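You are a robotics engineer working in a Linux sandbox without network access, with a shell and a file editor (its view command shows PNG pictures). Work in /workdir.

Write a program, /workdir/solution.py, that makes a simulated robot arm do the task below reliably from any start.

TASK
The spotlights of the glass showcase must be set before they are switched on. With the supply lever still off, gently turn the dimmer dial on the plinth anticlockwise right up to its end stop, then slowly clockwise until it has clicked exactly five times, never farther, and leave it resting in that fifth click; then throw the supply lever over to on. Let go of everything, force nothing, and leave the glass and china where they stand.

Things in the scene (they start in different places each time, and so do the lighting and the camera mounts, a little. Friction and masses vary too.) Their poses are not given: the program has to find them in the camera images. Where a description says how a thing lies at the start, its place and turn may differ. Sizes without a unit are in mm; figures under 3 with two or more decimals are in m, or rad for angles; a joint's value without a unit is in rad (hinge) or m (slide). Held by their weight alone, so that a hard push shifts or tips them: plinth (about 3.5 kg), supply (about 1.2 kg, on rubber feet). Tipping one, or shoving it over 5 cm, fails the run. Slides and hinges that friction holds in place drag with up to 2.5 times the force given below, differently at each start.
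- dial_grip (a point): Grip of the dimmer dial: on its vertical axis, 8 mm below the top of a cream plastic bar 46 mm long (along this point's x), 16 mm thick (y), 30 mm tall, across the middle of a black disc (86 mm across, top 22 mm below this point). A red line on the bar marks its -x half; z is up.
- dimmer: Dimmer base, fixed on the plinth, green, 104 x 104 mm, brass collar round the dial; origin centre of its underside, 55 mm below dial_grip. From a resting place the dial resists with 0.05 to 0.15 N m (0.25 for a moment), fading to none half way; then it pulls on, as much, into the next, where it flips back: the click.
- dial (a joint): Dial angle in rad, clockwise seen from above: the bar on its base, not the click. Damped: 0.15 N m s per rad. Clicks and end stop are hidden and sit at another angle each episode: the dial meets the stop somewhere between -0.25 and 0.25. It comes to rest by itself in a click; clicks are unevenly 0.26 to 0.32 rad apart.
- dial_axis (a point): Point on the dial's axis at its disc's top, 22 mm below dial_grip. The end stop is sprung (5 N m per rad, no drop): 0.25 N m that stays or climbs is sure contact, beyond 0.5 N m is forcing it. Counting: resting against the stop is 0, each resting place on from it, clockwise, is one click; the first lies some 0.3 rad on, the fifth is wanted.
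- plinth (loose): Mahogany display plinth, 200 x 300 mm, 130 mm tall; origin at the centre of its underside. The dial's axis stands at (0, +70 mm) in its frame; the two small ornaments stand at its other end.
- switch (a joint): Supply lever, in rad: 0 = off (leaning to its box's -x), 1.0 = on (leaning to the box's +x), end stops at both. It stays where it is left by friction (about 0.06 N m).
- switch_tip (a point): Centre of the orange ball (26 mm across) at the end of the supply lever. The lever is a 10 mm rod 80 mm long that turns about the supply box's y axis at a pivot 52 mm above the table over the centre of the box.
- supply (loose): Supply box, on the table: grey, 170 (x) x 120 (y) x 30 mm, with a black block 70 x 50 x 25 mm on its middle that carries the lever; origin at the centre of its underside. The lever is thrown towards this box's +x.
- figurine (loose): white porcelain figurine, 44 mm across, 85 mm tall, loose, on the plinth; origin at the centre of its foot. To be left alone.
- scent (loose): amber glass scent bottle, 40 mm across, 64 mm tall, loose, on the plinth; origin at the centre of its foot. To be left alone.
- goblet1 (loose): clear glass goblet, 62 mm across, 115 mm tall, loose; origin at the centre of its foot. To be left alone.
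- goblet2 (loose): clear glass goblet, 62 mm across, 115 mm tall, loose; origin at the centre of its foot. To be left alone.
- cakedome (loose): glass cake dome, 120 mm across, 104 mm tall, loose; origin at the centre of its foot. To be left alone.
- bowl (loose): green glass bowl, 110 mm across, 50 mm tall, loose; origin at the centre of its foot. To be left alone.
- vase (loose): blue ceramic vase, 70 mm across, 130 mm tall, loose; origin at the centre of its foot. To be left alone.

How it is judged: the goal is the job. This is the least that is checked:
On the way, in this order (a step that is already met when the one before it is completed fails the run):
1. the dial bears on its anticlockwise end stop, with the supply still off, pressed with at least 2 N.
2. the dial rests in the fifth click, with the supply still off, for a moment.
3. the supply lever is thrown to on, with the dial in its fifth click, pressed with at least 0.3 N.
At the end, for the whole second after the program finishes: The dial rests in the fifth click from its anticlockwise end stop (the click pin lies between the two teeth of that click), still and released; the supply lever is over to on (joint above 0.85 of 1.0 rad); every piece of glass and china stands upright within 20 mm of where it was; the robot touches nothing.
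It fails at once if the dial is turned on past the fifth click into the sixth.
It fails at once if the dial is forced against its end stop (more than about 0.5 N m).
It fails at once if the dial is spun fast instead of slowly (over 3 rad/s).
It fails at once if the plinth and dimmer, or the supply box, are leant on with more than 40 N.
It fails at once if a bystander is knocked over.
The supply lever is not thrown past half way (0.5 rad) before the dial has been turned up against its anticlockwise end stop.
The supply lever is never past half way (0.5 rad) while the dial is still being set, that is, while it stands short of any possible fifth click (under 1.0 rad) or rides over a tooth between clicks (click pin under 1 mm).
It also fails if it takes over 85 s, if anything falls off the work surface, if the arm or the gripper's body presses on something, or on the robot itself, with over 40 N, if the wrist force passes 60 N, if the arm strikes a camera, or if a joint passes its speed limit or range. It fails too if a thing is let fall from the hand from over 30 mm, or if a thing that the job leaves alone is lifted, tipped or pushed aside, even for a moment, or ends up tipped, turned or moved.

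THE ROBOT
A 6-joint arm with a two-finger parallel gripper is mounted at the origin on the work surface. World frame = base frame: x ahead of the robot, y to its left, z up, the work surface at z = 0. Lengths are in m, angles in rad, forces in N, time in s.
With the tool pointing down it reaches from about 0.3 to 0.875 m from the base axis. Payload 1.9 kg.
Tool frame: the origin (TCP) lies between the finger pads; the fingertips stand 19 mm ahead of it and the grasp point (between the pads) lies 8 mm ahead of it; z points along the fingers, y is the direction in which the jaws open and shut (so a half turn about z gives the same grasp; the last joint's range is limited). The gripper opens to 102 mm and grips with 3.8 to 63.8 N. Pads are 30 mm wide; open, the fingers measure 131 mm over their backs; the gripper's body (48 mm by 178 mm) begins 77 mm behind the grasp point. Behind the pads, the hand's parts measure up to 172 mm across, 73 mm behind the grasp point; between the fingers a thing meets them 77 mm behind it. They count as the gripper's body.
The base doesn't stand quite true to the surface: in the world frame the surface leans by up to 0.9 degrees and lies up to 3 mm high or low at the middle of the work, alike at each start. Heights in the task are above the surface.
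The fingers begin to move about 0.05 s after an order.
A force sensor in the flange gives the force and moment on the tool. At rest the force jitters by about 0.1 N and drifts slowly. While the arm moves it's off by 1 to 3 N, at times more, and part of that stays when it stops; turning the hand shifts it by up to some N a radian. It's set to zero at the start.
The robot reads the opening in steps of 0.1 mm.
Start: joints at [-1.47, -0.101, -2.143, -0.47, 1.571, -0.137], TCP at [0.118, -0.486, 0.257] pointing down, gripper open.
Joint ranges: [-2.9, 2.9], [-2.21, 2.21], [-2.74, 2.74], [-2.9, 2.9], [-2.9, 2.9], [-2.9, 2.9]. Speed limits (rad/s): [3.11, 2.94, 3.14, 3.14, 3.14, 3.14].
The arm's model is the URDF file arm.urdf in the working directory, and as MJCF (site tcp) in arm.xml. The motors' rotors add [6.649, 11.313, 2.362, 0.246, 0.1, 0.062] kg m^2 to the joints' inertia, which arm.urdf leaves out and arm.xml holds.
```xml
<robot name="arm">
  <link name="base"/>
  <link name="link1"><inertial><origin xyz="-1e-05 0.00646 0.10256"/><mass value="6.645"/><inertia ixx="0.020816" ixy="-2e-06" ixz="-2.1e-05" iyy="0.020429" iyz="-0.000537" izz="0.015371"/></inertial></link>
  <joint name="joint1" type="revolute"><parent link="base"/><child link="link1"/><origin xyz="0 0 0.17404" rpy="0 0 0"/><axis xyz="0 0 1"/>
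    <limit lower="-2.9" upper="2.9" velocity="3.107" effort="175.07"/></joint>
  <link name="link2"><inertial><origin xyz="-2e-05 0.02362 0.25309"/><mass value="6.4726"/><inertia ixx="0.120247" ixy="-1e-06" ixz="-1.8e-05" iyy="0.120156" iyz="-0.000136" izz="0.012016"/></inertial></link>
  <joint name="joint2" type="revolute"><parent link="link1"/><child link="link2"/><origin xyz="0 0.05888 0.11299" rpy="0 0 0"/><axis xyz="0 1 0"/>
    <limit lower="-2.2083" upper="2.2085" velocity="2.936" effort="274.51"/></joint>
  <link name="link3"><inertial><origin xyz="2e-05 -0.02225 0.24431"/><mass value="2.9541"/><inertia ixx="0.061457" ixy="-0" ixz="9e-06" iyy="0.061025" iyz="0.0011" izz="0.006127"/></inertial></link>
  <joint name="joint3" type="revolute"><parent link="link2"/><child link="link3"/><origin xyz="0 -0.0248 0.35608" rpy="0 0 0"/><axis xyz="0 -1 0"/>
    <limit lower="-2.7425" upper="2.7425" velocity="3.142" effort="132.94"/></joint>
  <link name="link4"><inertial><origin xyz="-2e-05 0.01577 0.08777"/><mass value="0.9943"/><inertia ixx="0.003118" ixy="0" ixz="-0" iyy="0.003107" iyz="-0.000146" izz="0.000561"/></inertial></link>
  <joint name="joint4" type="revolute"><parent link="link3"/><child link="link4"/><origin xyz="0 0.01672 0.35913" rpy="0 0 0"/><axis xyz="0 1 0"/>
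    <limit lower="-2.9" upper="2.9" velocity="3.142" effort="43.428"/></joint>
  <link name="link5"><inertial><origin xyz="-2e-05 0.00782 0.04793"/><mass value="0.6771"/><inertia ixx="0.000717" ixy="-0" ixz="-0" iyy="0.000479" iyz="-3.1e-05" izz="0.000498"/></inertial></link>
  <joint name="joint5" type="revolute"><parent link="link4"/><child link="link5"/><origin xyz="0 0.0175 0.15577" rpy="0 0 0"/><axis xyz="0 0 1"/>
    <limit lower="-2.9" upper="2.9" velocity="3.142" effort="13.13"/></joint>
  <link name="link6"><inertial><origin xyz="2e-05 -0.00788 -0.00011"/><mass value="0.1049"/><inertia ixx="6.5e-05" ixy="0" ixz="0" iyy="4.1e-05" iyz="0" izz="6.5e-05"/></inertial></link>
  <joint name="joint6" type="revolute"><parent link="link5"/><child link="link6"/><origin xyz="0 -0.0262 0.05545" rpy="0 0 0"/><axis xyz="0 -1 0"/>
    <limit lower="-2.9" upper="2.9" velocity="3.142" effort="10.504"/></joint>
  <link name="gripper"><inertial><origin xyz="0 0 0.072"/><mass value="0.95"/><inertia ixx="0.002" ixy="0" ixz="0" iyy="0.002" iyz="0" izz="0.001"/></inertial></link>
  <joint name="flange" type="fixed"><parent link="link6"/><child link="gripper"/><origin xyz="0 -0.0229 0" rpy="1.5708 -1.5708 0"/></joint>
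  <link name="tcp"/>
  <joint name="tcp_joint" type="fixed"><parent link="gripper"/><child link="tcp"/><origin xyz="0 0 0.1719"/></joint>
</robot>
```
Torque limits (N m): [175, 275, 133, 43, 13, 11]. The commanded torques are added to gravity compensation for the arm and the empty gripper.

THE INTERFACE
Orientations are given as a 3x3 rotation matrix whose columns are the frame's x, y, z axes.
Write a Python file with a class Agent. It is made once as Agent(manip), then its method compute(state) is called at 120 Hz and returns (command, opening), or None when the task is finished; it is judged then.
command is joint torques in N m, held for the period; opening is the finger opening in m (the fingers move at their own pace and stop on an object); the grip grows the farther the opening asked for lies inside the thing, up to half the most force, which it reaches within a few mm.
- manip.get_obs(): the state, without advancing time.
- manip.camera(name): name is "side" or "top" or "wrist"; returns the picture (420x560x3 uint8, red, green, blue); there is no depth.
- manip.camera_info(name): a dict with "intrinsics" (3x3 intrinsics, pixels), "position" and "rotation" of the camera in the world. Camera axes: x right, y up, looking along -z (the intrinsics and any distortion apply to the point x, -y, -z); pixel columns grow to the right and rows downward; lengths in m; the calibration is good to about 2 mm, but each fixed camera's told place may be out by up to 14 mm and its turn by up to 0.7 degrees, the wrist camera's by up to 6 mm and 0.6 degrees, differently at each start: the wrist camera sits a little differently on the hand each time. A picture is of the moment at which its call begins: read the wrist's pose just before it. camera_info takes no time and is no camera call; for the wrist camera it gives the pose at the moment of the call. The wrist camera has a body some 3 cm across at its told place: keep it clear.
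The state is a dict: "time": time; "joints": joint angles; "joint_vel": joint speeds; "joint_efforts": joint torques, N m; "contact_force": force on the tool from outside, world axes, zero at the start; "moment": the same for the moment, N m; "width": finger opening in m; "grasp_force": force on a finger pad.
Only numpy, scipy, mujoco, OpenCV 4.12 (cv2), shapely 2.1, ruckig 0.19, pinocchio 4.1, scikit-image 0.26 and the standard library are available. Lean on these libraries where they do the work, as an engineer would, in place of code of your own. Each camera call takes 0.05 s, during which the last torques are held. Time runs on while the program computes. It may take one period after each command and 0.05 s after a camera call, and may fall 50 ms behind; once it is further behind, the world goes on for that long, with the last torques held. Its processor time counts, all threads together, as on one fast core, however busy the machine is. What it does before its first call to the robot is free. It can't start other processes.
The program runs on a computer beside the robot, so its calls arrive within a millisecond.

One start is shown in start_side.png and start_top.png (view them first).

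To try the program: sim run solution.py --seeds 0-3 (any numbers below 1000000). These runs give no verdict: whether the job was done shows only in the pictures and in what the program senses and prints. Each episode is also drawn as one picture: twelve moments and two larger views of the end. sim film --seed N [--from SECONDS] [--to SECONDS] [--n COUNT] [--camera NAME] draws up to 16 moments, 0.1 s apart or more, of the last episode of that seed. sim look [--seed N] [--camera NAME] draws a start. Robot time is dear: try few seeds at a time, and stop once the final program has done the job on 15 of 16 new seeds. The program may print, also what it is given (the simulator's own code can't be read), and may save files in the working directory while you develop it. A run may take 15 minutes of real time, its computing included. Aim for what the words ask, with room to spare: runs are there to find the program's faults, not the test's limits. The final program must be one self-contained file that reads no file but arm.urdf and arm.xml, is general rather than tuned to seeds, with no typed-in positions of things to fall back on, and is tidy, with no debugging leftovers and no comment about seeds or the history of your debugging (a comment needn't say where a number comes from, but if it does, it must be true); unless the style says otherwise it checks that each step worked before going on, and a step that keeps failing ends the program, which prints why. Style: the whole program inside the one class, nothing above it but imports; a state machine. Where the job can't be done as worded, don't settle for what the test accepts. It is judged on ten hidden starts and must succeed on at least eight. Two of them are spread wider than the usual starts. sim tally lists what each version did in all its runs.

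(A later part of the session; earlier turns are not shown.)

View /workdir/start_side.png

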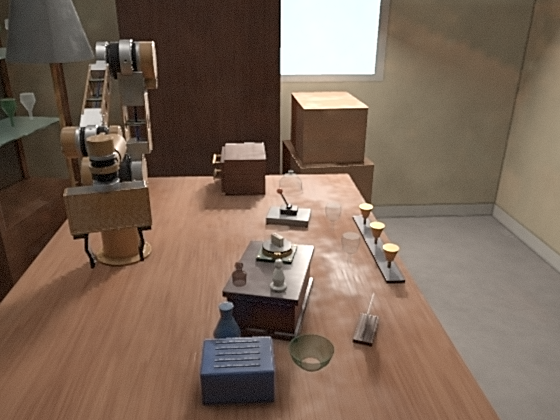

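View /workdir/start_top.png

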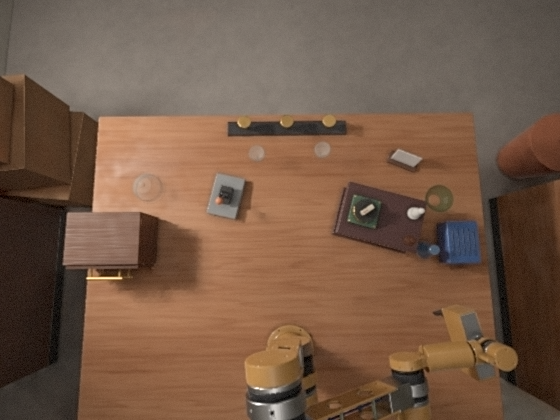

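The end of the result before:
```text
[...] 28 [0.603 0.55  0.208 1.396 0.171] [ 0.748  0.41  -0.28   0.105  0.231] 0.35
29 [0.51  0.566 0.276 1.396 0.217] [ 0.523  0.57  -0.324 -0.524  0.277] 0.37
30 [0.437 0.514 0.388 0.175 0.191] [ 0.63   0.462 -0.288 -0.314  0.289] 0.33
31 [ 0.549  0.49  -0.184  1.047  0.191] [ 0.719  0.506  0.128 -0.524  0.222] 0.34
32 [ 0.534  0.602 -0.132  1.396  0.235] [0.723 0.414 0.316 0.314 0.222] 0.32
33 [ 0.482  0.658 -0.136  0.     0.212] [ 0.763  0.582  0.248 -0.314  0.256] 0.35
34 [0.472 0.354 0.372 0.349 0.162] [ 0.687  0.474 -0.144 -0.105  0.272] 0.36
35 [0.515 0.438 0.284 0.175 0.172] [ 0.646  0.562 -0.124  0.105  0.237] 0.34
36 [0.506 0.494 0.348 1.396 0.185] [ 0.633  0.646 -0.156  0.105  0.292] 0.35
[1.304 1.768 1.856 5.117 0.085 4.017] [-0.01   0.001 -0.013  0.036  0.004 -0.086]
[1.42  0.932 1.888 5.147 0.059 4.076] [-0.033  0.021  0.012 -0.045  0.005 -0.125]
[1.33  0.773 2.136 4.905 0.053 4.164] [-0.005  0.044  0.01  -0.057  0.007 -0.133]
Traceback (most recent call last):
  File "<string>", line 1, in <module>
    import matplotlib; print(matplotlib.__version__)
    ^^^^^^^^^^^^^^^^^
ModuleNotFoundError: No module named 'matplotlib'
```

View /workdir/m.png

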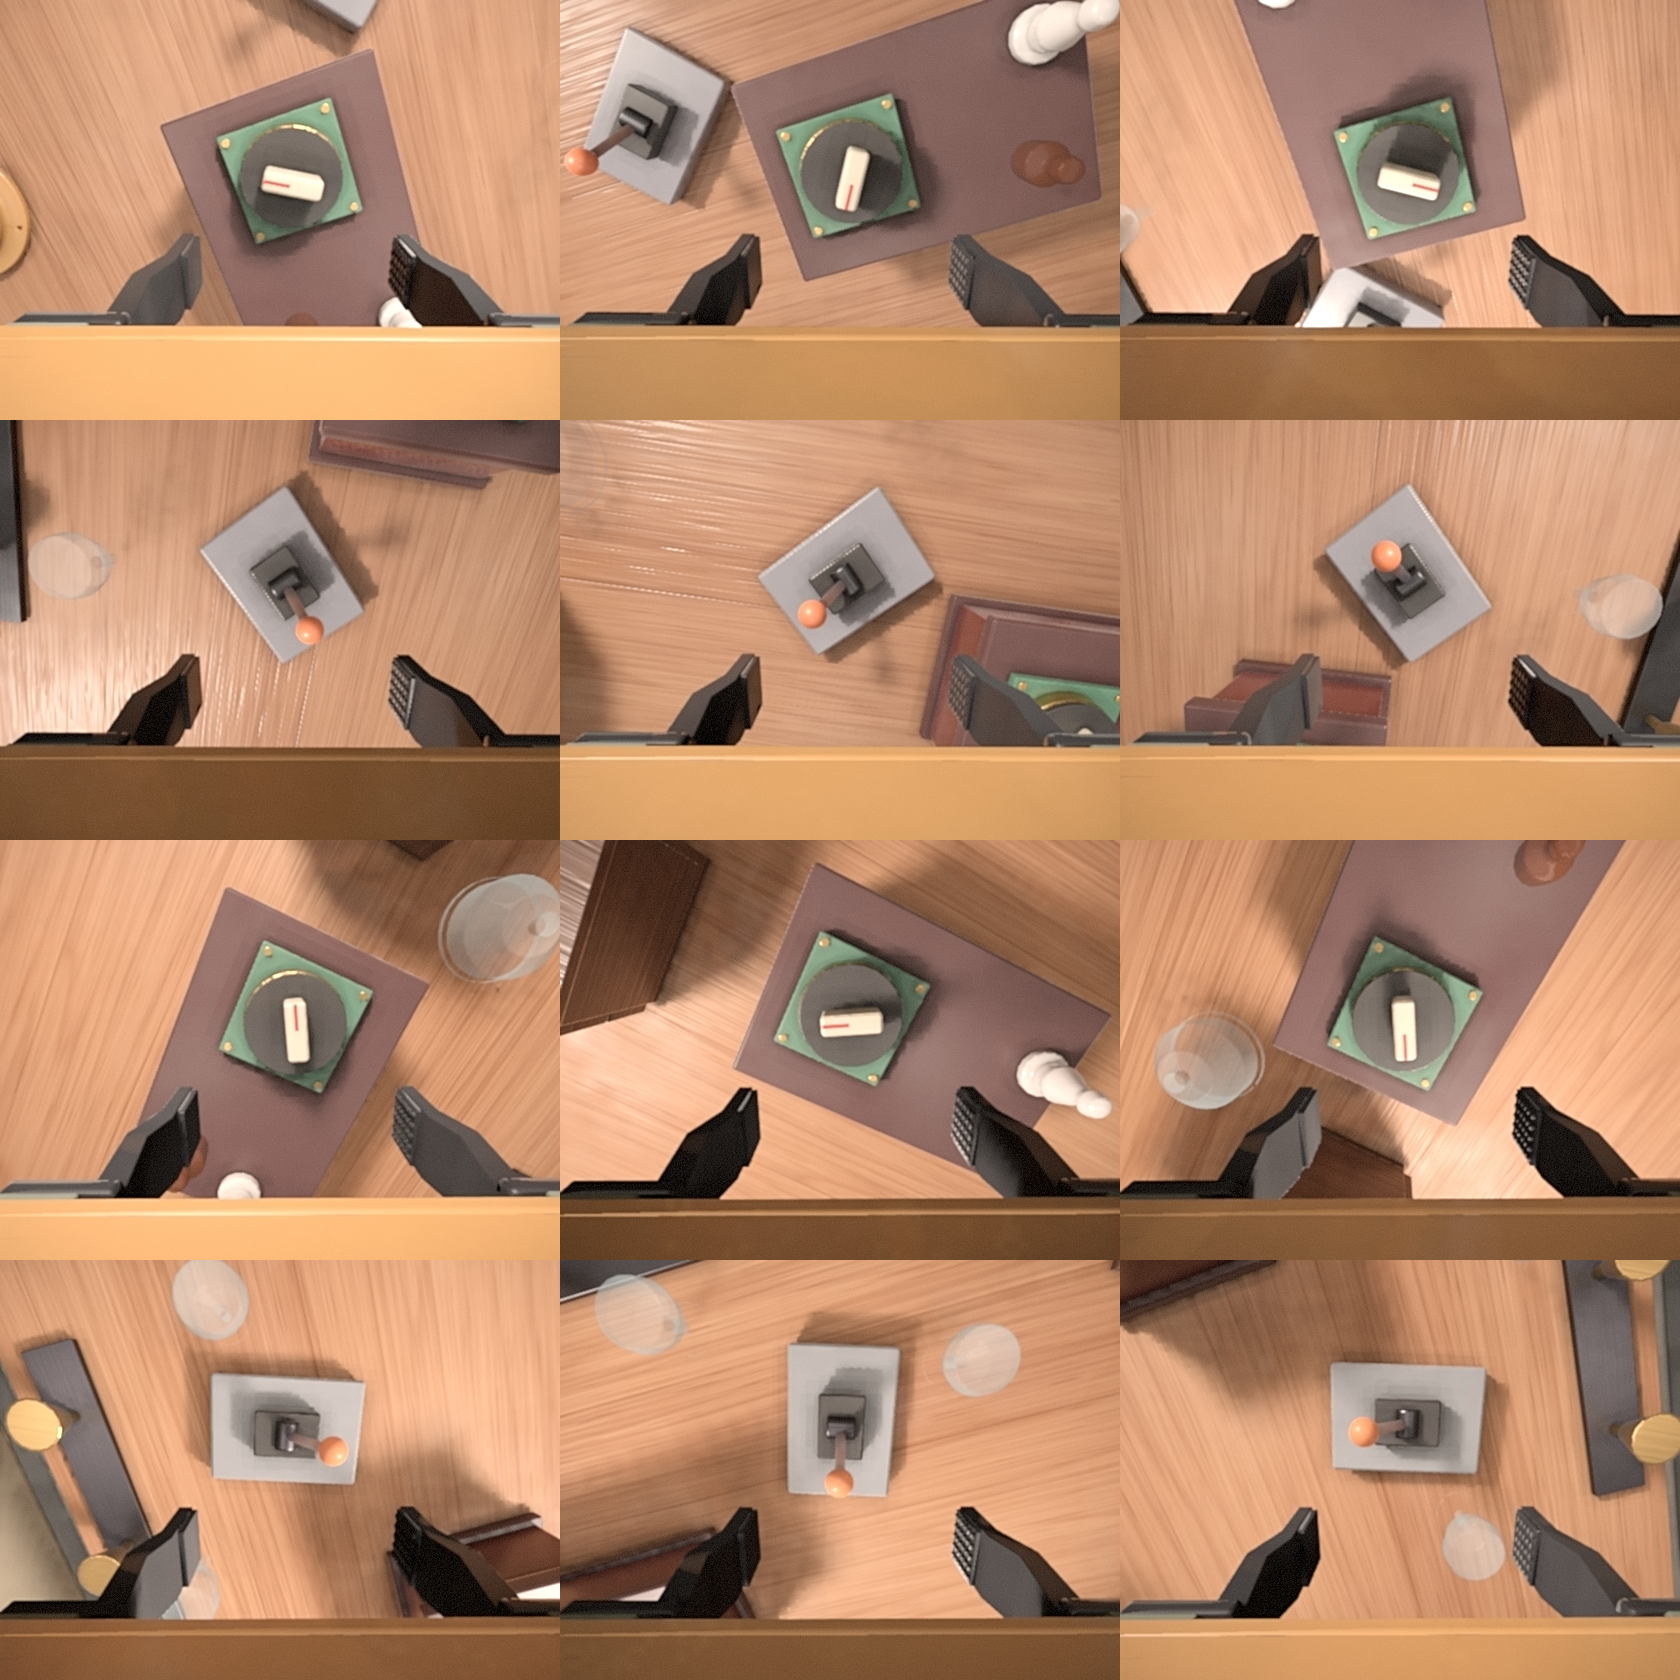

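```bash
cd /workdir; cat > dev/plot.py <<'E'
import cv2,numpy as np
def plot(panels,fn='/workdir/m.png',W=1600,H=230):
    out=[]
    cols=[(200,0,0),(0,140,0),(0,0,220),(160,0,160),(0,150,200),(0,0,0)]
    for name,x,Y in panels:
        Y=np.array(Y).reshape(len(x),-1); im=np.full((H,W,3),255,np.uint8)
        lo,hi=Y.min(),Y.max()+1e-9; x0,x1=x.min(),x.max()
        X=lambda v:60+(v-x0)/(x1-x0)*(W-70); YY=lambda v:H-20-(v-lo)/(hi-lo)*(H-35)
        for v in np.linspace(lo,hi,5):
            cv2.line(im,(60,int(YY(v))),(W,int(YY(v))),(220,)*3); cv2.putText(im,'%.3g'%v,(0,int(YY(v))),0,.4,(0,0,0))
        if lo<0<hi: cv2.line(im,(60,int(YY(0))),(W,int(YY(0))),(150,)*3)
        for v in np.linspace(x0,x1,15): cv2.putText(im,'%.2f'%v,(int(X(v))-15,H-4),0,.4,(0,0,0))
        for k in range(Y.shape[1]): cv2.polylines(im,[np.c_[X(x),YY(Y[:,k])].astype(np.int32)],False,cols[k%6])
        cv2.putText(im,name,(70,12),0,.5,(0,0,0)); out.append(im)
    cv2.imwrite(fn,np.vstack(out))
E
python - <<'E'
import sys;sys.path.insert(0,'dev')
from plot import *;import pickle,glob
P=[]
for i,f in enumerate(sorted(glob.glob('dev/v_*.pkl'))):
    L=pickle.load(open(f,'rb'))['log'];t=L[:,0]
    if i==0:P+=[('q6',t,L[:,6]),('tau123',t,L[:,19:22]),('tau456',t,L[:,22:25]),('F',t,L[:,13:16]),('M',t,L[:,16:19])]
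    P+=[('Mz',t,L[:,18])]
plot(P,H=190)
E
```

View /workdir/m.png

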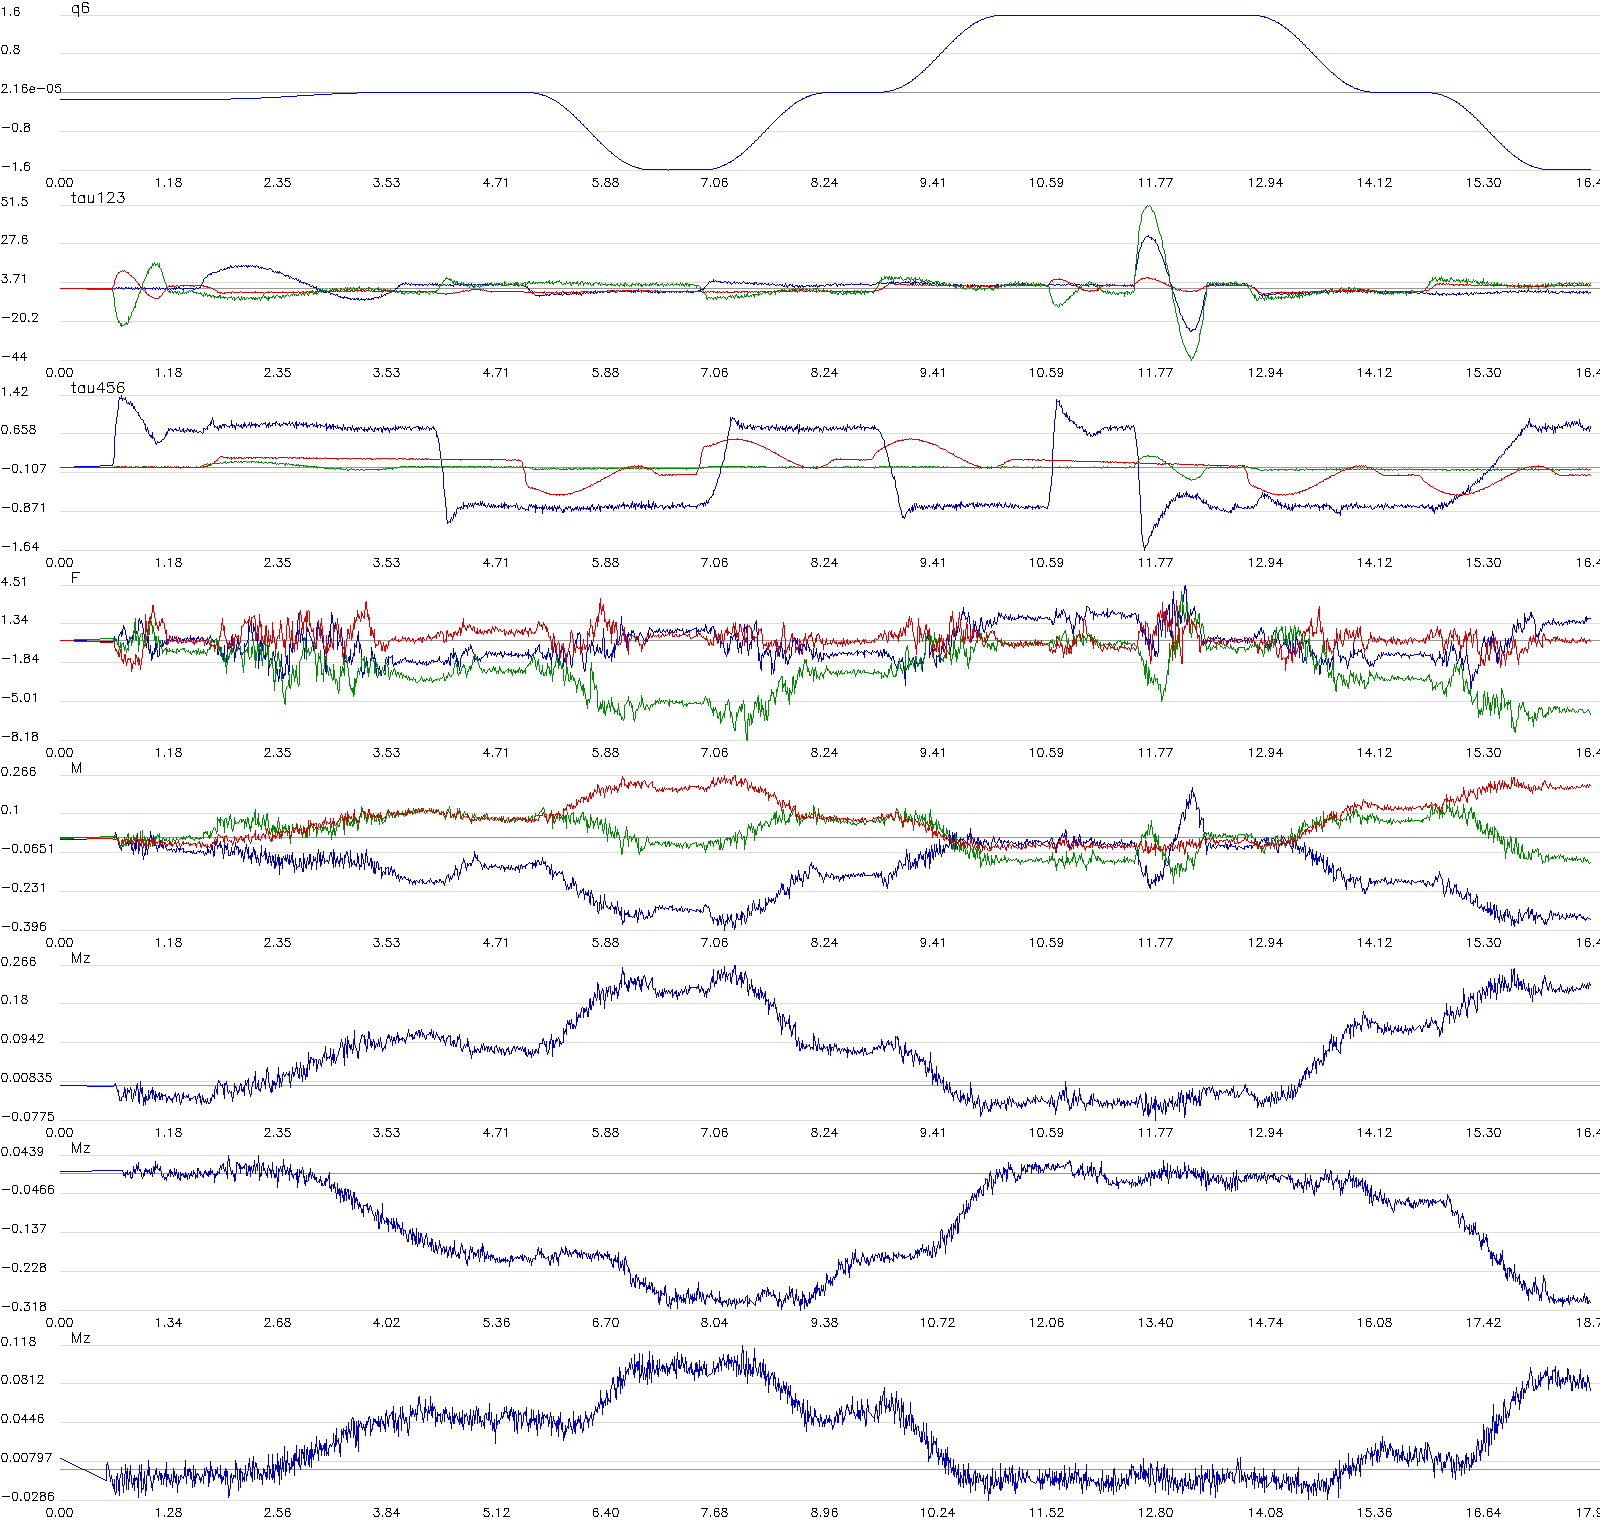

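```bash
cd /workdir; python - <<'E'
import sys;sys.path.insert(0,'dev')
from plot import *;import pickle,glob
from scipy.ndimage import uniform_filter1d as uf
np.set_printoptions(precision=3,suppress=True)
P=[]
for i,f in enumerate(sorted(glob.glob('dev/v_*.pkl'))):
    L=pickle.load(open(f,'rb'))['log'];t=L[:,0];y=L[:,1]-L[:,6]
    o=np.ones_like(y)
    for nm,B in (('lin',np.c_[o,y]),('sc',np.c_[o,np.sin(y),np.cos(y)]),('sc+lin',np.c_[o,np.sin(y),np.cos(y),y]),('sc2',np.c_[o,np.sin(y),np.cos(y),np.sin(2*y),np.cos(2*y)])):
        c=np.linalg.lstsq(B,L[:,13:19],rcond=None)[0]; r=uf(L[:,13:19]-B@c,20,axis=0); print(nm,r.std(0),c[:,5])
        if nm=='sc':P+=[('Mz vs yaw',y,np.c_[uf(L[:,18],10),B@c[:,5]]),('res',t,r[:,5])]
plot(P,H=190)
E
```

View /workdir/m.png

```text
lin [1.181 0.76  0.596 0.038 0.066 0.018] [0.111 0.088]
sc [0.563 0.693 0.582 0.033 0.023 0.01 ] [0.092 0.125 0.033]
sc+lin [0.556 0.693 0.581 0.033 0.023 0.01 ] [0.094 0.113 0.031 0.008]
sc2 [0.547 0.692 0.58  0.033 0.023 0.01 ] [ 0.087  0.126  0.042 -0.002 -0.006]
lin [1.655 1.159 0.571 0.041 0.053 0.029] [-0.129 -0.097]
sc [0.51  0.588 0.564 0.027 0.021 0.01 ] [-0.149 -0.15   0.032]
sc+lin [0.507 0.587 0.562 0.027 0.021 0.009] [-0.151 -0.173  0.035  0.016]
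sc2 [0.508 0.584 0.557 0.027 0.021 0.009] [-0.148 -0.146  0.031 -0.007  0.003]
lin [0.871 1.799 0.485 0.054 0.028 0.009] [0.043 0.033]
sc [0.607 0.59  0.484 0.028 0.018 0.005] [0.041 0.052 0.003]
sc+lin [0.606 0.59  0.483 0.028 0.018 0.004] [ 0.043  0.038 -0.001  0.01 ]
sc2 [0.597 0.579 0.476 0.027 0.018 0.004] [ 0.041  0.054  0.003 -0.004 -0.002]
```

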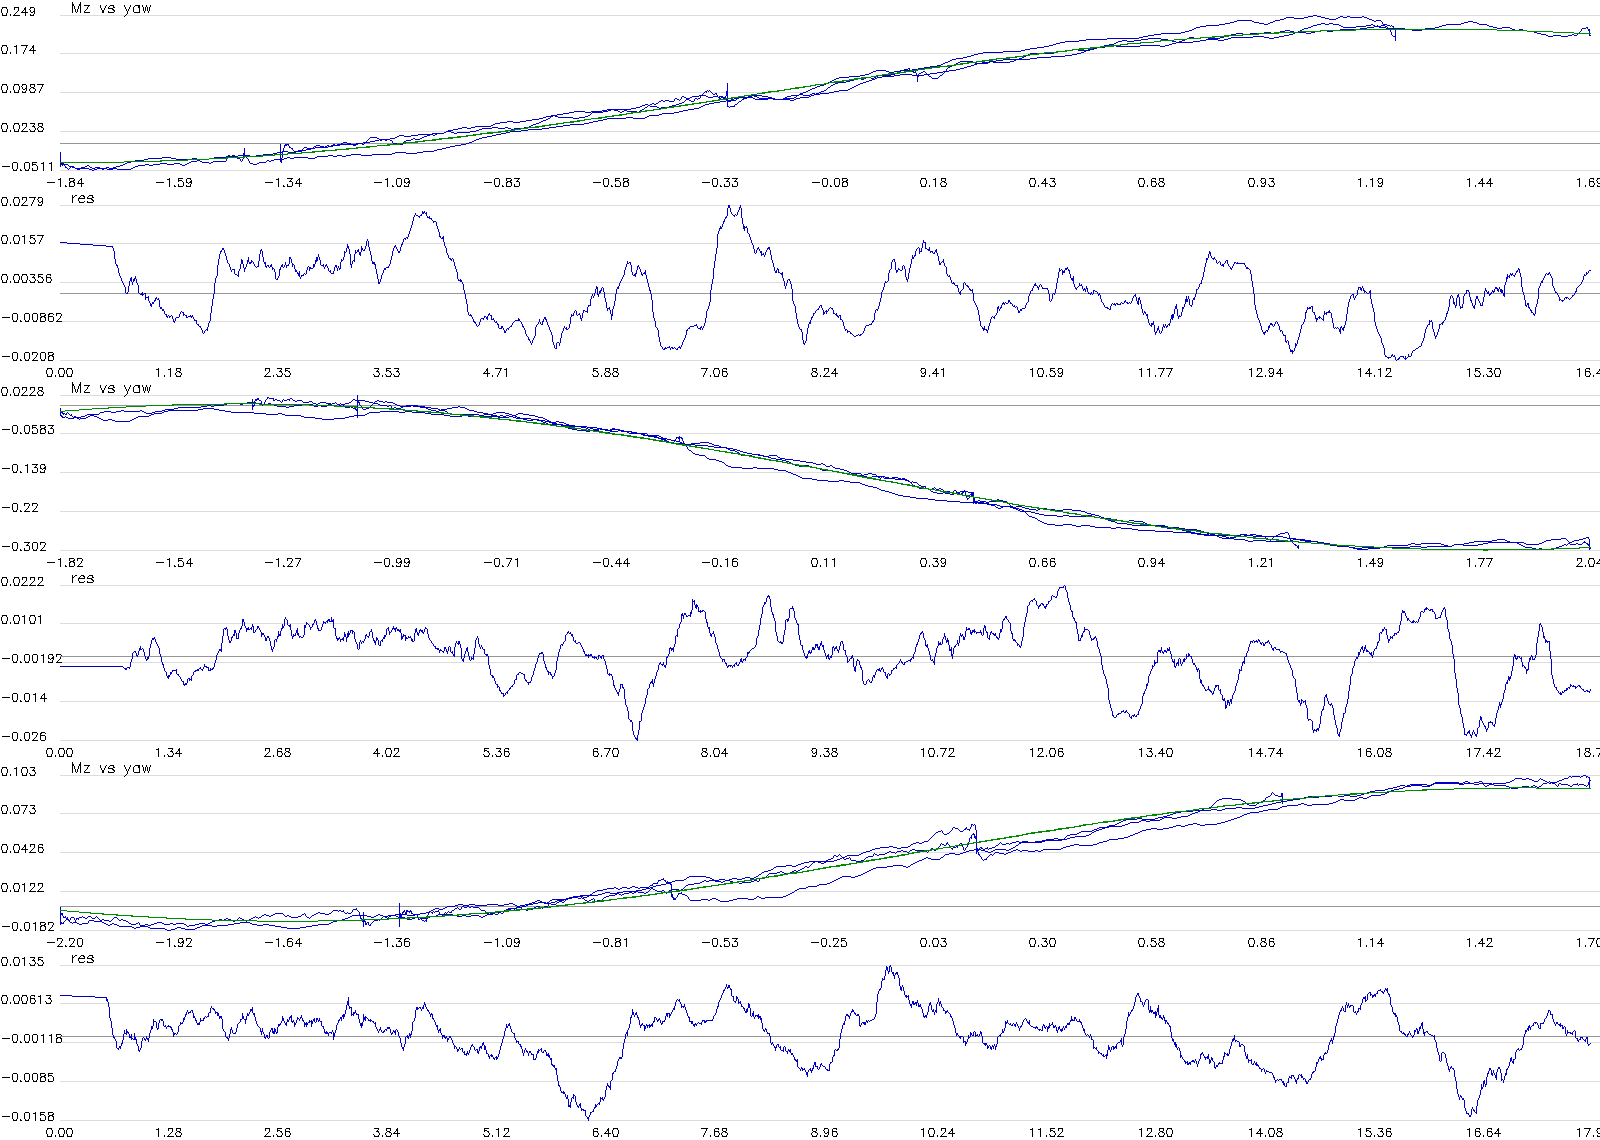

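```bash
cd /workdir; cat > solution.py <<'E'
from collections import deque

import cv2
import mujoco
import numpy as np
from scipy.optimize import least_squares


class Agent:
    """Sets the dimmer to the fifth click from its end stop, then throws the supply lever.

    A state machine: each state is a generator that yields one torque command per period
    and returns the name of the next state. The hand always points down, so its pose is a
    TCP position and a "spin", the last joint's angle (positive is clockwise from above).
    """

    class Failed(Exception):
        """A step did not work; the message says why."""

    DT = 1 / 120
    MAX_FAILURES = 3            # of any one state
    TIME_LIMIT = 81.0

    # Arm and hand (m, rad)
    BANDWIDTH = np.array([24.0, 24.0, 24.0, 30.0, 30.0, 36.0])
    SPIN_LIMIT = 2.82
    OPEN = 0.102
    GRASP_AHEAD = 0.008         # grasp point ahead of the TCP
    TRAVEL_Z = 0.29             # TCP height that clears everything on the table
    GRIP_FORCE = 14.0

    # Dimmer (heights above the table)
    BASE_SIZE, BASE_TOP = (0.104, 0.104), 0.142
    BAR_SIZE, BAR_TOP = (0.046, 0.016), 0.193
    GRIP_HEIGHT = 0.186
    CLICKS = 5
    CLICK_GAP = (0.20, 0.37)    # accepted spacing of clicks, rad
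    CLICK_JUMP = 0.06           # least rise in resistance that marks a click, N m
    TURN_SPEED = 0.25
    STOP_TORQUE = 0.33
    STOP_STIFFNESS = 5.0

    # Supply
    BOX_SIZE, BOX_TOP = (0.170, 0.120), 0.030
    PIVOT_HEIGHT, LEVER_LENGTH, BALL_RADIUS = 0.052, 0.080, 0.013
    THROW = 1.0
    STRADDLE = 0.046            # finger opening around the ball

    # Approximate colours for the templates (RGB)
    WOOD, MAHOGANY, GREEN = (160, 110, 78), (88, 60, 58), (70, 100, 62)
    BLACK, CREAM, GREY = (52, 48, 43), (190, 170, 145), (122, 120, 113)

    def __init__(self, manip):
        self.model = mujoco.MjModel.from_xml_path("arm.xml")
        self.data = mujoco.MjData(self.model)
        self.manip = manip
        self.obs = manip.get_obs()

        self.q_ref = np.array(self.obs["joints"], float)
        self.v_ref = np.zeros(6)
        self.integral = np.zeros(6)
        self.opening = self.OPEN

        self.raw = deque(maxlen=1500)       # recent (hand yaw, force, moment) readings
        self.drift = np.zeros((3, 6))       # sensor offset = [1, sin yaw, cos yaw] @ drift
        self.camera_shift = np.zeros(3)     # correction of the wrist camera's place, tool frame

        self.dial = self.bar_yaw = None     # point on the table under the dial; the bar's heading
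        self.box = self.box_yaw = None      # point on the table under the box; heading of its +x
        self.lean_off = self.lean = None    # lever angle from the vertical: when off, and now
        self.hold = None                    # TCP position while the bar is gripped
        self.stop_yaw = self.click_yaw = None   # hand headings at the end stop and the last click
        self.state = "survey"
        self.machine = self.run()

    def compute(self, state):
        self.obs = state
        self.raw.append(np.r_[self.hand_yaw(state["joints"]), state["contact_force"], state["moment"]])
        if state["time"] > self.TIME_LIMIT:
            print(f"Gave up in {self.state}: out of time.")
            return None
        torque = next(self.machine, None)
        return None if torque is None else (torque, self.opening)

    # ------------------------------------------------------------------ state machine

    def run(self):
        """Steps through the states. After a failure: let go, rise, and resume at the fallback."""
        states = {
            # name: (action, fallback)
            "survey": (self.survey, "survey"),
            "locate_dial": (self.locate_dial, "survey"),
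            "grip_dial": (self.grip_dial, "locate_dial"),
            "find_stop": (self.find_stop, "locate_dial"),
            "regrip": (self.regrip, "locate_dial"),
            "count_clicks": (self.count_clicks, "locate_dial"),
            "release_dial": (self.release_dial, "locate_dial"),
            "locate_lever": (self.locate_lever, "locate_lever"),
            "throw_lever": (self.throw_lever, "check_lever"),
            "check_lever": (self.check_lever, "throw_lever"),
        }
        failures = dict.fromkeys(states, 0)
        while self.state != "done":
            action, fallback = states[self.state]
            try:
                self.state = yield from action()
            except self.Failed as reason:
                print(f"{self.state} failed: {reason}")
                failures[self.state] += 1
                yield from self.withdraw()
                if failures[self.state] >= self.MAX_FAILURES:
                    print(f"Gave up: {self.state} keeps failing ({reason}).")
                    return
                self.state = fallback
        print("Done: the dial rests in its fifth click and the supply is on.")

    def survey(self):
        """Finds the dimmer and the supply box roughly in the top camera."""
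        yield np.zeros(6)
        view = self.photograph("top")
        middle, span = np.array([0.45, 0.0]), (0.6, 0.9)
        self.dial, _ = self.find_dimmer(view, middle, span)
        self.box, _ = self.find_box(view, middle, span)
        yield np.zeros(6)
        return "locate_dial"

    def locate_dial(self):
        """Measures the dial from opposite sides, so that the camera's mounting error cancels."""
        self.opening = self.OPEN
        self.camera_shift = np.zeros(3)
        found = []
        for spin in self.opposite_spins():
            view = yield from self.look_down_at(self.dial, spin)
            found.append(self.measure_dial(view))
            self.dial = found[-1][0]
        (first, first_yaw), (second, second_yaw) = found
        if np.linalg.norm(first - second) > 0.03 or abs(self.wrap(first_yaw - second_yaw)) > 0.08:
            raise self.Failed("the two views of the dial disagree")
        self.dial = (first + second) / 2
        self.camera_shift = self.fk(self.q_ref)[1].T @ (self.dial - second)
        self.bar_yaw = first_yaw + self.wrap(second_yaw - first_yaw) / 2
        self.dial[2] /= 2   # the measured height is about as uncertain as the nominal one, 0
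        return "grip_dial"

    def grip_dial(self):
        """Calibrates the force sensor against the hand's turn, then takes hold of the bar."""
        self.opening = 0.05
        above = np.r_[self.dial[:2], self.dial[2] + self.BAR_TOP + 0.05]
        spin = self.spin_for(above, self.bar_yaw, near=0.2)
        yield from self.move_joints(self.ik(above, spin - 1.3))
        yield from self.move_joints(self.ik(above, spin))
        self.fit_drift()
        yield from self.take_bar(spin)
        return "find_stop"

    def find_stop(self):
        """Turns anticlockwise, the slower the harder it goes, until the resistance stays high."""
        while self.q_ref[5] > -self.SPIN_LIMIT:
            resistance = -self.wrench(6)[5]
            if resistance < self.STOP_TORQUE:
                yield self.turn(-np.interp(resistance, [0.18, 0.27], [self.TURN_SPEED, 0.06]))
                continue
            for _ in range(40):
                yield self.turn(0.0)
            resistance = -self.wrench(20)[5]
            if resistance > self.STOP_TORQUE - 0.05:
                break
        else:
            raise self.Failed("the wrist reached its limit before the end stop")
        rest = self.q_ref[5] + resistance / self.STOP_STIFFNESS
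        yield from self.turn_to(rest)
        print(f"End stop felt with {resistance:.2f} N m.")
        room = self.SPIN_LIMIT - rest
        return "count_clicks" if room > 1.7 else "regrip"

    def regrip(self):
        """Takes the bar half a turn round, to give the wrist room for the clockwise turn."""
        spin = self.q_ref[5] - np.pi
        yield from self.let_go()
        above = self.hold + [0, 0, 0.05]
        yield from self.move_line(above)
        yield from self.move_joints(self.ik(above, spin))
        self.fit_drift()
        yield from self.take_bar(spin)
        return "find_stop"

    def count_clicks(self):
        """Turns clockwise; at each click the dial's pull flips to resistance."""
        marks = [self.q_ref[5]]
        spins, resistances = [], []
        while len(marks) <= self.CLICKS:
            yield self.turn(self.TURN_SPEED)
            spin = self.obs["joints"][5]
            if spin - marks[-1] > self.CLICK_GAP[1] + 0.03 or spin > self.SPIN_LIMIT:
                raise self.Failed(f"click {len(marks)} was not felt")
            if spin - marks[-1] < self.CLICK_GAP[0] - 0.04:
                continue
            spins.append(spin)
            resistances.append(self.wrench(6)[5])
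            if resistances[-1] > self.STOP_TORQUE + 0.07:
                raise self.Failed("the dial is jammed")
            if resistances[-1] - min(resistances[-30:]) > self.CLICK_JUMP:
                marks.append(spin)
                spins, resistances = [], []
        yield from self.turn_to(marks[-1])
        print("Clicks felt at", np.round(np.array(marks[1:]) - marks[0], 3), "rad from the stop.")
        return "release_dial"

    def release_dial(self):
        """Lets go and checks that the dial stays where the last click was felt."""
        expected = self.heading(self.q_ref)
        yield from self.withdraw()
        self.opening = self.OPEN
        view = yield from self.look_down_at(self.dial, self.q_ref[5])
        slip = self.wrap(self.measure_dial(view)[1] - expected)
        if abs(slip) > 0.1:
            raise self.Failed(f"the dial came to rest {slip:.2f} rad from the click")
        print(f"The dial rests {slip:.3f} rad from where the last click was felt.")
        return "locate_lever"

    def locate_lever(self):
        """Measures the box from opposite sides; the lever leans away from its +x."""
        views, found = [], []
        for spin in self.opposite_spins():
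            views.append((yield from self.look_down_at(self.box, spin)))
            found.append(self.measure_box(views[-1]))
            self.box = found[-1][0]
        (first, first_yaw), (second, second_yaw) = found
        if np.linalg.norm(first - second) > 0.015 or abs(self.wrap(first_yaw - second_yaw)) > 0.08:
            raise self.Failed("the two views of the supply box disagree")
        self.box = (first + second) / 2
        self.box_yaw = first_yaw + self.wrap(second_yaw - first_yaw) / 2
        lean = np.mean([self.measure_lean(view) for view in views])
        if lean > 0:
            self.box_yaw += np.pi
        self.lean = self.lean_off = -abs(lean)
        if abs(lean) < 0.3:
            raise self.Failed("the lever is not at its off position")
        print("box", self.box, self.box_yaw, lean, first - second)
        return "throw_lever"

    def throw_lever(self):
        """Straddles the ball and pushes it over with the inside of one finger, up to its stop."""
        forward = np.array([np.cos(self.box_yaw), np.sin(self.box_yaw), 0.0])
        slack = self.STRADDLE / 2 - self.BALL_RADIUS

        def tcp(lean):
            return self.ball(lean) + [0, 0, self.GRASP_AHEAD - self.box[2] / 2]

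        self.opening = self.STRADDLE
        start = tcp(self.lean)
        above = np.r_[start[:2], self.TRAVEL_Z - 0.03]
        spin = self.spin_for(above, self.box_yaw + np.pi / 2, near=np.clip(self.q_ref[5], -1, 1))
        yield from self.move_joints(self.ik(above, spin))
        yield from self.move_line(start + [0, 0, 0.04], speed=0.2)
        yield from self.tare()
        yield from self.move_line(start, speed=0.05, max_force=6.0)
        yield from self.tare()

        lean_on = self.lean_off + self.THROW
        lean = self.lean - slack / self.LEVER_LENGTH
        drag = deque(maxlen=120)
        while lean < lean_on + 0.08:
            lean += self.DT * np.interp(lean_on - lean, [0.08, 0.2], [0.07, 0.35])
            lead = min(slack, slack + (lean - self.lean) * self.LEVER_LENGTH)
            yield self.servo(self.ik(tcp(max(lean, self.lean)) + lead * forward, spin))
            push = -self.wrench(8)[:3] @ forward
            drag.append(push)
            if push > 5.5 or (lean > lean_on - 0.08 and push > np.median(drag) + 1.5):
                break
        print("lever", lean - self.lean_off, push, np.median(drag))
        yield from self.move_line(self.fk(self.q_ref)[0] - slack * forward)
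        yield from self.withdraw()
        return "check_lever"

    def check_lever(self):
        """Checks in the wrist camera that the lever is over to on."""
        self.opening = self.OPEN
        view = yield from self.look_down_at(self.box, self.q_ref[5])
        self.lean = self.measure_lean(view)
        thrown = self.lean - self.lean_off
        if thrown < 0.92 * self.THROW:
            raise self.Failed(f"the lever stands at {thrown:.2f} rad")
        print(f"The lever stands at {thrown:.2f} rad.")
        return "done"

    # ------------------------------------------------------------------ handling the dial

    def take_bar(self, spin):
        """Lowers the open fingers over the bar and closes them gently on it."""
        self.hold = self.dial + [0, 0, self.GRIP_HEIGHT + self.GRASP_AHEAD]
        yield from self.tare()
        yield from self.move_line(self.hold, speed=0.06, max_force=8.0)
        self.opening = self.BAR_SIZE[1] + 0.01
        yield from self.wait(0.2)
        yield from self.tare()
        while self.obs["grasp_force"] < self.GRIP_FORCE and self.opening > 0.008:
            self.opening -= self.DT * (0.010 if self.opening > self.BAR_SIZE[1] + 0.002 else 0.004)
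            yield self.turn(0.0)
        for _ in range(30):
            yield self.turn(0.0)
        if abs(self.obs["width"] - self.BAR_SIZE[1]) > 0.003:
            raise self.Failed(f"the fingers closed to {self.obs['width'] * 1000:.1f} mm, not on the bar")

    def turn(self, speed):
        """One period of turning the gripped bar; the hand gives way to any sideways load."""
        force = self.wrench(6)[:3]
        load = np.linalg.norm(force)
        if load > 20.0:
            raise self.Failed("the hand is loading the dial sideways")
        if load > 2.5:
            self.hold = self.hold + force * (1 - 2.5 / load) * self.DT / 2500.0
        step = 4.0 * self.DT
        speed = np.clip(speed, self.v_ref[5] - step, self.v_ref[5] + step)
        return self.servo(self.ik(self.hold, self.q_ref[5] + speed * self.DT))

    def turn_to(self, spin):
        """Turns the gripped bar to a nearby spin and stops there."""
        for _ in range(70):
            yield self.turn(np.clip(10 * (spin - self.q_ref[5]), -self.TURN_SPEED, self.TURN_SPEED))

    def let_go(self):
        """Opens the fingers, slowly at first."""
        while self.opening < self.BAR_SIZE[1] + 0.006:
            self.opening += 0.015 * self.DT
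            yield self.servo(self.q_ref)
        self.opening = max(self.opening, self.STRADDLE)
        yield from self.wait(0.25)

    def withdraw(self):
        """Lets go and rises straight up to the travel height."""
        yield from self.let_go()
        yield from self.rise()

    # ------------------------------------------------------------------ force sensing

    @staticmethod
    def hand_yaw(q):
        return q[0] - q[5]

    @staticmethod
    def harmonics(yaw):
        return np.c_[np.ones_like(yaw), np.sin(yaw), np.cos(yaw)]

    def fit_drift(self):
        """Fits the sensor's offset as a function of the hand's yaw to the free-air readings."""
        raw = np.array(self.raw)
        self.drift = np.linalg.lstsq(self.harmonics(raw[:, 0]), raw[:, 1:], rcond=None)[0]

    def wrench(self, periods):
        """Force and moment on the hand, less the sensor's offset, averaged over the last periods."""
        raw = np.array([self.raw[-k] for k in range(1, periods + 1)])
        return (raw[:, 1:] - self.harmonics(raw[:, 0]) @ self.drift).mean(axis=0)

    def tare(self):
        yield from self.wait(0.25)
        self.drift[0] += self.wrench(20)

    # ------------------------------------------------------------------ motion

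    @staticmethod
    def wrap(angle):
        """The angle modulo half a turn, the symmetry of the jaws, the bar and the box."""
        return (angle + np.pi / 2) % np.pi - np.pi / 2

    def fk(self, q):
        self.data.qpos[:] = q
        mujoco.mj_kinematics(self.model, self.data)
        return self.data.site("tcp").xpos.copy(), self.data.site("tcp").xmat.reshape(3, 3).copy()

    def ik(self, position, spin):
        """Joint angles that put the TCP at the position, pointing down."""
        q = np.r_[self.q_ref[:5], spin]
        jacobian = np.zeros((6, 6))
        for _ in range(60):
            at, axes = self.fk(q)
            error = np.r_[position - at, axes[2, 1], -axes[2, 0]]
            if np.abs(error).max() < 1e-8:
                return q
            mujoco.mj_comPos(self.model, self.data)
            mujoco.mj_jacSite(self.model, self.data, jacobian[:3], jacobian[3:], 0)
            rows = np.vstack([jacobian[:3], axes[:, :2].T @ jacobian[3:]])
            step = np.linalg.solve(rows[:, :5], error)
            q[:5] += step * min(1.0, 0.3 / np.abs(step).max())
        raise self.Failed(f"{np.round(position, 3)} is out of reach")

    def heading(self, q):
        """Direction of the tool's x axis in the table's plane."""
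        axes = self.fk(q)[1]
        return np.arctan2(axes[1, 0], axes[0, 0])

    def spin_for(self, position, heading, near):
        """The spin closest to `near` that lines the tool's x axis up with the heading."""
        return near + self.wrap(self.heading(self.ik(position, near)) - heading)

    def opposite_spins(self):
        first = np.copysign(np.pi / 2, self.q_ref[5])
        return first, -first

    def servo(self, q_ref):
        """Torques that track the next joint reference: PID scaled by the arm's inertia."""
        v_ref = (q_ref - self.q_ref) / self.DT
        a_ref = np.clip((v_ref - self.v_ref) / self.DT, -6.0, 6.0)
        self.q_ref, self.v_ref = q_ref, v_ref
        self.data.qpos[:] = self.obs["joints"]
        mujoco.mj_forward(self.model, self.data)
        inertia = np.zeros((6, 6))
        mujoco.mj_fullM(self.model, self.data, inertia)
        spring = inertia @ (self.BANDWIDTH ** 2 * (q_ref - self.obs["joints"]))
        damper = inertia @ (1.6 * self.BANDWIDTH * (v_ref - self.obs["joint_vel"]))
        self.integral += 4.0 * spring * self.DT
        return inertia @ a_ref + spring + damper + self.integral

    def wait(self, seconds):
        for _ in range(round(seconds / self.DT)):
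            yield self.servo(self.q_ref)

    def profile(self, seconds):
        """Minimum-jerk progress from 0 to 1, one value per period; its peak rate is 1.875 / seconds."""
        s = np.linspace(0, 1, round(max(seconds, 0.4) / self.DT) + 1)[1:]
        return s ** 3 * (10 - 15 * s + 6 * s ** 2)

    def move_joints(self, goal):
        start = self.q_ref
        travel = np.abs(goal - start) / [1, 1, 1, 1, 1, 2]
        for s in self.profile(max(1.875 * travel.max(), 1.5 * np.sqrt(travel.max()))):
            yield self.servo(start + s * (goal - start))

    def move_line(self, goal, speed=0.2, max_force=np.inf):
        start, spin = self.fk(self.q_ref)[0], self.q_ref[5]
        for s in self.profile(1.875 * np.linalg.norm(goal - start) / speed):
            yield self.servo(self.ik(start + s * (goal - start), spin))
            if np.linalg.norm(self.wrench(4)[:3]) > max_force:
                raise self.Failed("the fingers met something on the way")

    def rise(self):
        here = self.fk(self.q_ref)[0]
        if here[2] < self.TRAVEL_Z - 0.001:
            yield from self.move_line(np.r_[here[:2], self.TRAVEL_Z], speed=0.25)

    def look_down_at(self, point, spin):
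        """Puts the wrist camera straight above the point and returns its view."""
        yield from self.rise()
        at, axes = self.fk(self.obs["joints"])
        mount = axes.T @ (self.manip.camera_info("wrist")["position"] - at)
        q = self.ik(np.r_[point[:2], self.TRAVEL_Z], spin)
        for _ in range(3):
            q = self.ik(np.r_[(point - self.fk(q)[1] @ mount)[:2], self.TRAVEL_Z], spin)
        yield from self.move_joints(q)
        yield from self.wait(0.25)
        view = self.photograph("wrist")
        view["position"] = view["position"] + self.fk(q)[1] @ self.camera_shift
        return view

    # ------------------------------------------------------------------ vision

    @staticmethod
    def channels(image):
        """Log brightness, and log green/red, which shadows hardly change."""
        log = np.log(image.astype(np.float32) + 12)
        return {"bright": log.mean(axis=2), "green": log[..., 1] - log[..., 0]}

    def photograph(self, camera):
        return {**self.manip.camera_info(camera), **self.channels(self.manip.camera(camera))}

    @staticmethod
    def sample(view, channel, xy, z):
        """The channel's values where a 2-D array of world points appears in the view."""
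        points = np.dstack([xy, np.broadcast_to(z, xy.shape[:2])])
        rays = (points - view["position"]) @ view["rotation"] * [1, -1, -1]
        pixels = rays @ np.transpose(view["intrinsics"])
        pixels = (pixels[..., :2] / pixels[..., 2:]).astype(np.float32)
        return cv2.remap(view[channel], pixels, None, cv2.INTER_LINEAR, borderMode=cv2.BORDER_REPLICATE)

    @staticmethod
    def grid(span, step):
        """Points in the plane out to +-span, as an (x, y, 2) array."""
        x, y = (step * np.arange(-round(s / step), round(s / step) + 1) for s in span)
        return np.dstack(np.meshgrid(x, y, indexing="ij"))

    @staticmethod
    def rotation(yaw):
        return np.array([[np.cos(yaw), -np.sin(yaw)], [np.sin(yaw), np.cos(yaw)]])

    def match(self, view, name, paint, radius, heights, yaws, centre, span):
        """Best place and yaw of a template in the plan view: its colour outline times its inner shading."""
        step = 0.004
        area = centre[:2] + self.grid(span, step)
        patch = self.grid((radius, radius), step)
        half = len(patch) // 2
        inner = np.s_[half // 2:-(half // 2), half // 2:-(half // 2)]
        green = self.sample(view, "green", area, heights[0])
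        bright = self.sample(view, "bright", area, heights[1])[inner]
        best = (0.0, None, None)
        for yaw in yaws:
            template = self.channels(cv2.GaussianBlur(paint(patch @ self.rotation(yaw)), (0, 0), 0.8))
            outline = cv2.matchTemplate(green, template["green"], cv2.TM_CCOEFF_NORMED)
            shading = cv2.matchTemplate(bright, template["bright"][inner], cv2.TM_CCOEFF_NORMED)
            _, score, _, (col, row) = cv2.minMaxLoc(outline.clip(0) * shading.clip(0))
            if score > best[0]:
                best = (score, area[row + half, col + half], yaw)
        if best[0] < 0.25:
            raise self.Failed(f"the {name} was not seen")
        return np.r_[best[1], 0.0], best[2]

    def find_dimmer(self, view, centre, span):
        def paint(xy):
            image = np.full(xy.shape[:2] + (3,), self.MAHOGANY, np.float32)
            image[(2 * abs(xy) < self.BASE_SIZE).all(axis=2)] = self.GREEN
            image[np.linalg.norm(xy, axis=2) < 0.043] = self.BLACK
            image[np.linalg.norm(xy, axis=2) < 0.014] = self.CREAM
            return image

        heights = self.BASE_TOP, self.GRIP_HEIGHT
        return self.match(view, "dimmer", paint, 0.072, heights, np.arange(0, np.pi / 2, 0.13), centre, span)

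    def find_box(self, view, centre, span):
        def paint(xy):
            image = np.full(xy.shape[:2] + (3,), self.WOOD, np.float32)
            image[(2 * abs(xy) < self.BOX_SIZE).all(axis=2)] = self.GREY
            image[(2 * abs(xy) < (0.070, 0.050)).all(axis=2)] = self.BLACK
            return image

        heights = self.BOX_TOP, self.PIVOT_HEIGHT
        return self.match(view, "supply box", paint, 0.108, heights, np.arange(0, np.pi, 0.13), centre, span)

    def fit_rectangle(self, view, channel, size, centre, z, yaw, reaches):
        """Fits a level rectangle to the edges where the channel falls; returns centre, yaw and scale."""
        normals = np.repeat([[1, 0], [0, 1], [-1, 0], [0, -1]], 15, axis=0)
        along = np.tile(np.linspace(-0.7, 0.7, 15), 4)[:, None]
        outline = (normals + along * normals[:, ::-1]) * size / 2

        def misfit(pose, edges):
            return (((edges - pose[:2]) @ self.rotation(pose[2]) - pose[3] * outline) * normals).sum(axis=1)

        pose = np.r_[centre[:2], yaw, 1.0]
        for reach in reaches:
            offsets = np.arange(-reach, reach, 0.0002)[:, None]
            lines = pose[:2] + (pose[3] * outline[:, None] + offsets * normals[:, None]) @ self.rotation(pose[2]).T
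            values = cv2.GaussianBlur(self.sample(view, channel, lines, z), (25, 1), 4)
            edges = lines[np.arange(len(lines)), np.gradient(values, axis=1).argmin(axis=1)]
            pose = least_squares(misfit, pose, args=(edges,), loss="soft_l1", f_scale=0.0005,
                                 x_scale=[1, 1, 20, 20], max_nfev=20).x
        if np.median(abs(misfit(pose, edges))) > 0.001 or abs(pose[3] - 1) > 0.12:
            raise self.Failed("an outline in the wrist camera does not fit")
        return pose[:2], pose[2], pose[3]

    def locate_rectangle(self, view, size, centre, top, yaw):
        """Point on the table under a rectangle of known size and nominal height, and its yaw."""
        xy, yaw, scale = self.fit_rectangle(view, "green", size, centre, top, yaw, (0.014, 0.006, 0.004))
        return view["position"] + (np.r_[xy, top] - view["position"]) / scale - [0, 0, top], yaw

    def measure_dial(self, view):
        """Point on the table under the dial's axis, and the bar's heading."""
        centre, yaw = self.find_dimmer(view, self.dial, (0.13, 0.13))
        foot, _ = self.locate_rectangle(view, self.BASE_SIZE, centre, self.BASE_TOP, yaw)
        top = foot[2] + self.BAR_TOP
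        offsets = self.grid((0.026, 0.026), 0.001)
        disc = np.linalg.norm(offsets, axis=2) < 0.026
        bright = self.sample(view, "bright", foot[:2] + offsets, top)[disc]
        bar = offsets[disc][bright > np.percentile(bright, 70)]
        axis = np.linalg.eigh(np.cov(bar.T))[1][:, 1]
        xy, yaw, _ = self.fit_rectangle(view, "bright", self.BAR_SIZE, foot, top,
                                        np.arctan2(axis[1], axis[0]), (0.005, 0.003))
        print("dial", np.round(foot, 4), np.round(xy - foot[:2], 4), round(yaw, 3))
        return np.r_[(xy + foot[:2]) / 2, foot[2]], yaw

    def measure_box(self, view):
        centre, yaw = self.find_box(view, self.box, (0.17, 0.17))
        return self.locate_rectangle(view, self.BOX_SIZE, centre, self.BOX_TOP, yaw)

    def ball(self, lean):
        """Centre of the lever's ball when the lever leans so far towards the box's +x."""
        out, up = self.LEVER_LENGTH * np.sin(lean), self.LEVER_LENGTH * np.cos(lean)
        return self.box + [out * np.cos(self.box_yaw), out * np.sin(self.box_yaw), self.PIVOT_HEIGHT + up]

    def measure_lean(self, view):
        """The lean at which the ball's outline best parts orange from what lies around it."""
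        leans = np.arange(-0.75, 0.75, 0.005)
        balls = np.array([self.ball(lean) for lean in leans])[:, None]
        angles = np.linspace(0, 2 * np.pi, 32, endpoint=False)
        ring = np.c_[np.cos(angles), np.sin(angles)] * self.BALL_RADIUS
        inside, outside = (self.sample(view, "green", balls[..., :2] + k * ring, balls[..., 2]) for k in (0.85, 1.15))
        contrast = (outside - inside).mean(axis=1)
        if contrast.max() < 0.1:
            raise self.Failed("the lever's ball was not seen")
        near_best = (contrast - 0.7 * contrast.max()).clip(0)
        return np.average(leans, weights=near_best)
E
cat > dev/off.py <<'E'
import sys,pickle,glob,time;sys.path.insert(0,'.')
import numpy as np
from solution import Agent
np.set_printoptions(precision=4,suppress=True)
class M:
    def get_obs(s): return {'joints':np.zeros(6)}
for f in sorted(glob.glob('dev/v_*.pkl')):
    d=pickle.load(open(f,'rb'));A=Agent(M());v={**d['top'][0],**A.channels(d['top'][1])}
    A.dial,_=A.find_dimmer(v,np.array([.45,0]),(.6,.9));A.box,_=A.find_box(v,np.array([.45,0]),(.6,.9));print(A.dial,A.box)
    for n,q,c,im in d['views']:
        t=time.process_time();v={**c,**A.channels(im)}
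        if n=='dial':A.measure_dial(v)
        else:
            A.box,A.box_yaw=A.measure_box(v);print(A.box,A.box_yaw,A.measure_lean(v),time.process_time()-t)
E
python dev/off.py
```

```text
[ 0.438 -0.064  0.   ] [0.542 0.14  0.   ]
Traceback (most recent call last):
  File "/workdir/dev/off.py", line 12, in <module>
    if n=='dial':A.measure_dial(v)
                 ~~~~~~~~~~~~~~^^^
  File "/workdir/solution.py", line 563, in measure_dial
    xy, yaw, _ = self.fit_rectangle(view, "bright", self.BAR_SIZE, foot, top,
                 ~~~~~~~~~~~~~~~~~~^^^^^^^^^^^^^^^^^^^^^^^^^^^^^^^^^^^^^^^^^^
  File "/workdir/solution.py", line 545, in fit_rectangle
    raise self.Failed("an outline in the wrist camera does not fit")
solution.Agent.Failed: an outline in the wrist camera does not fit
```

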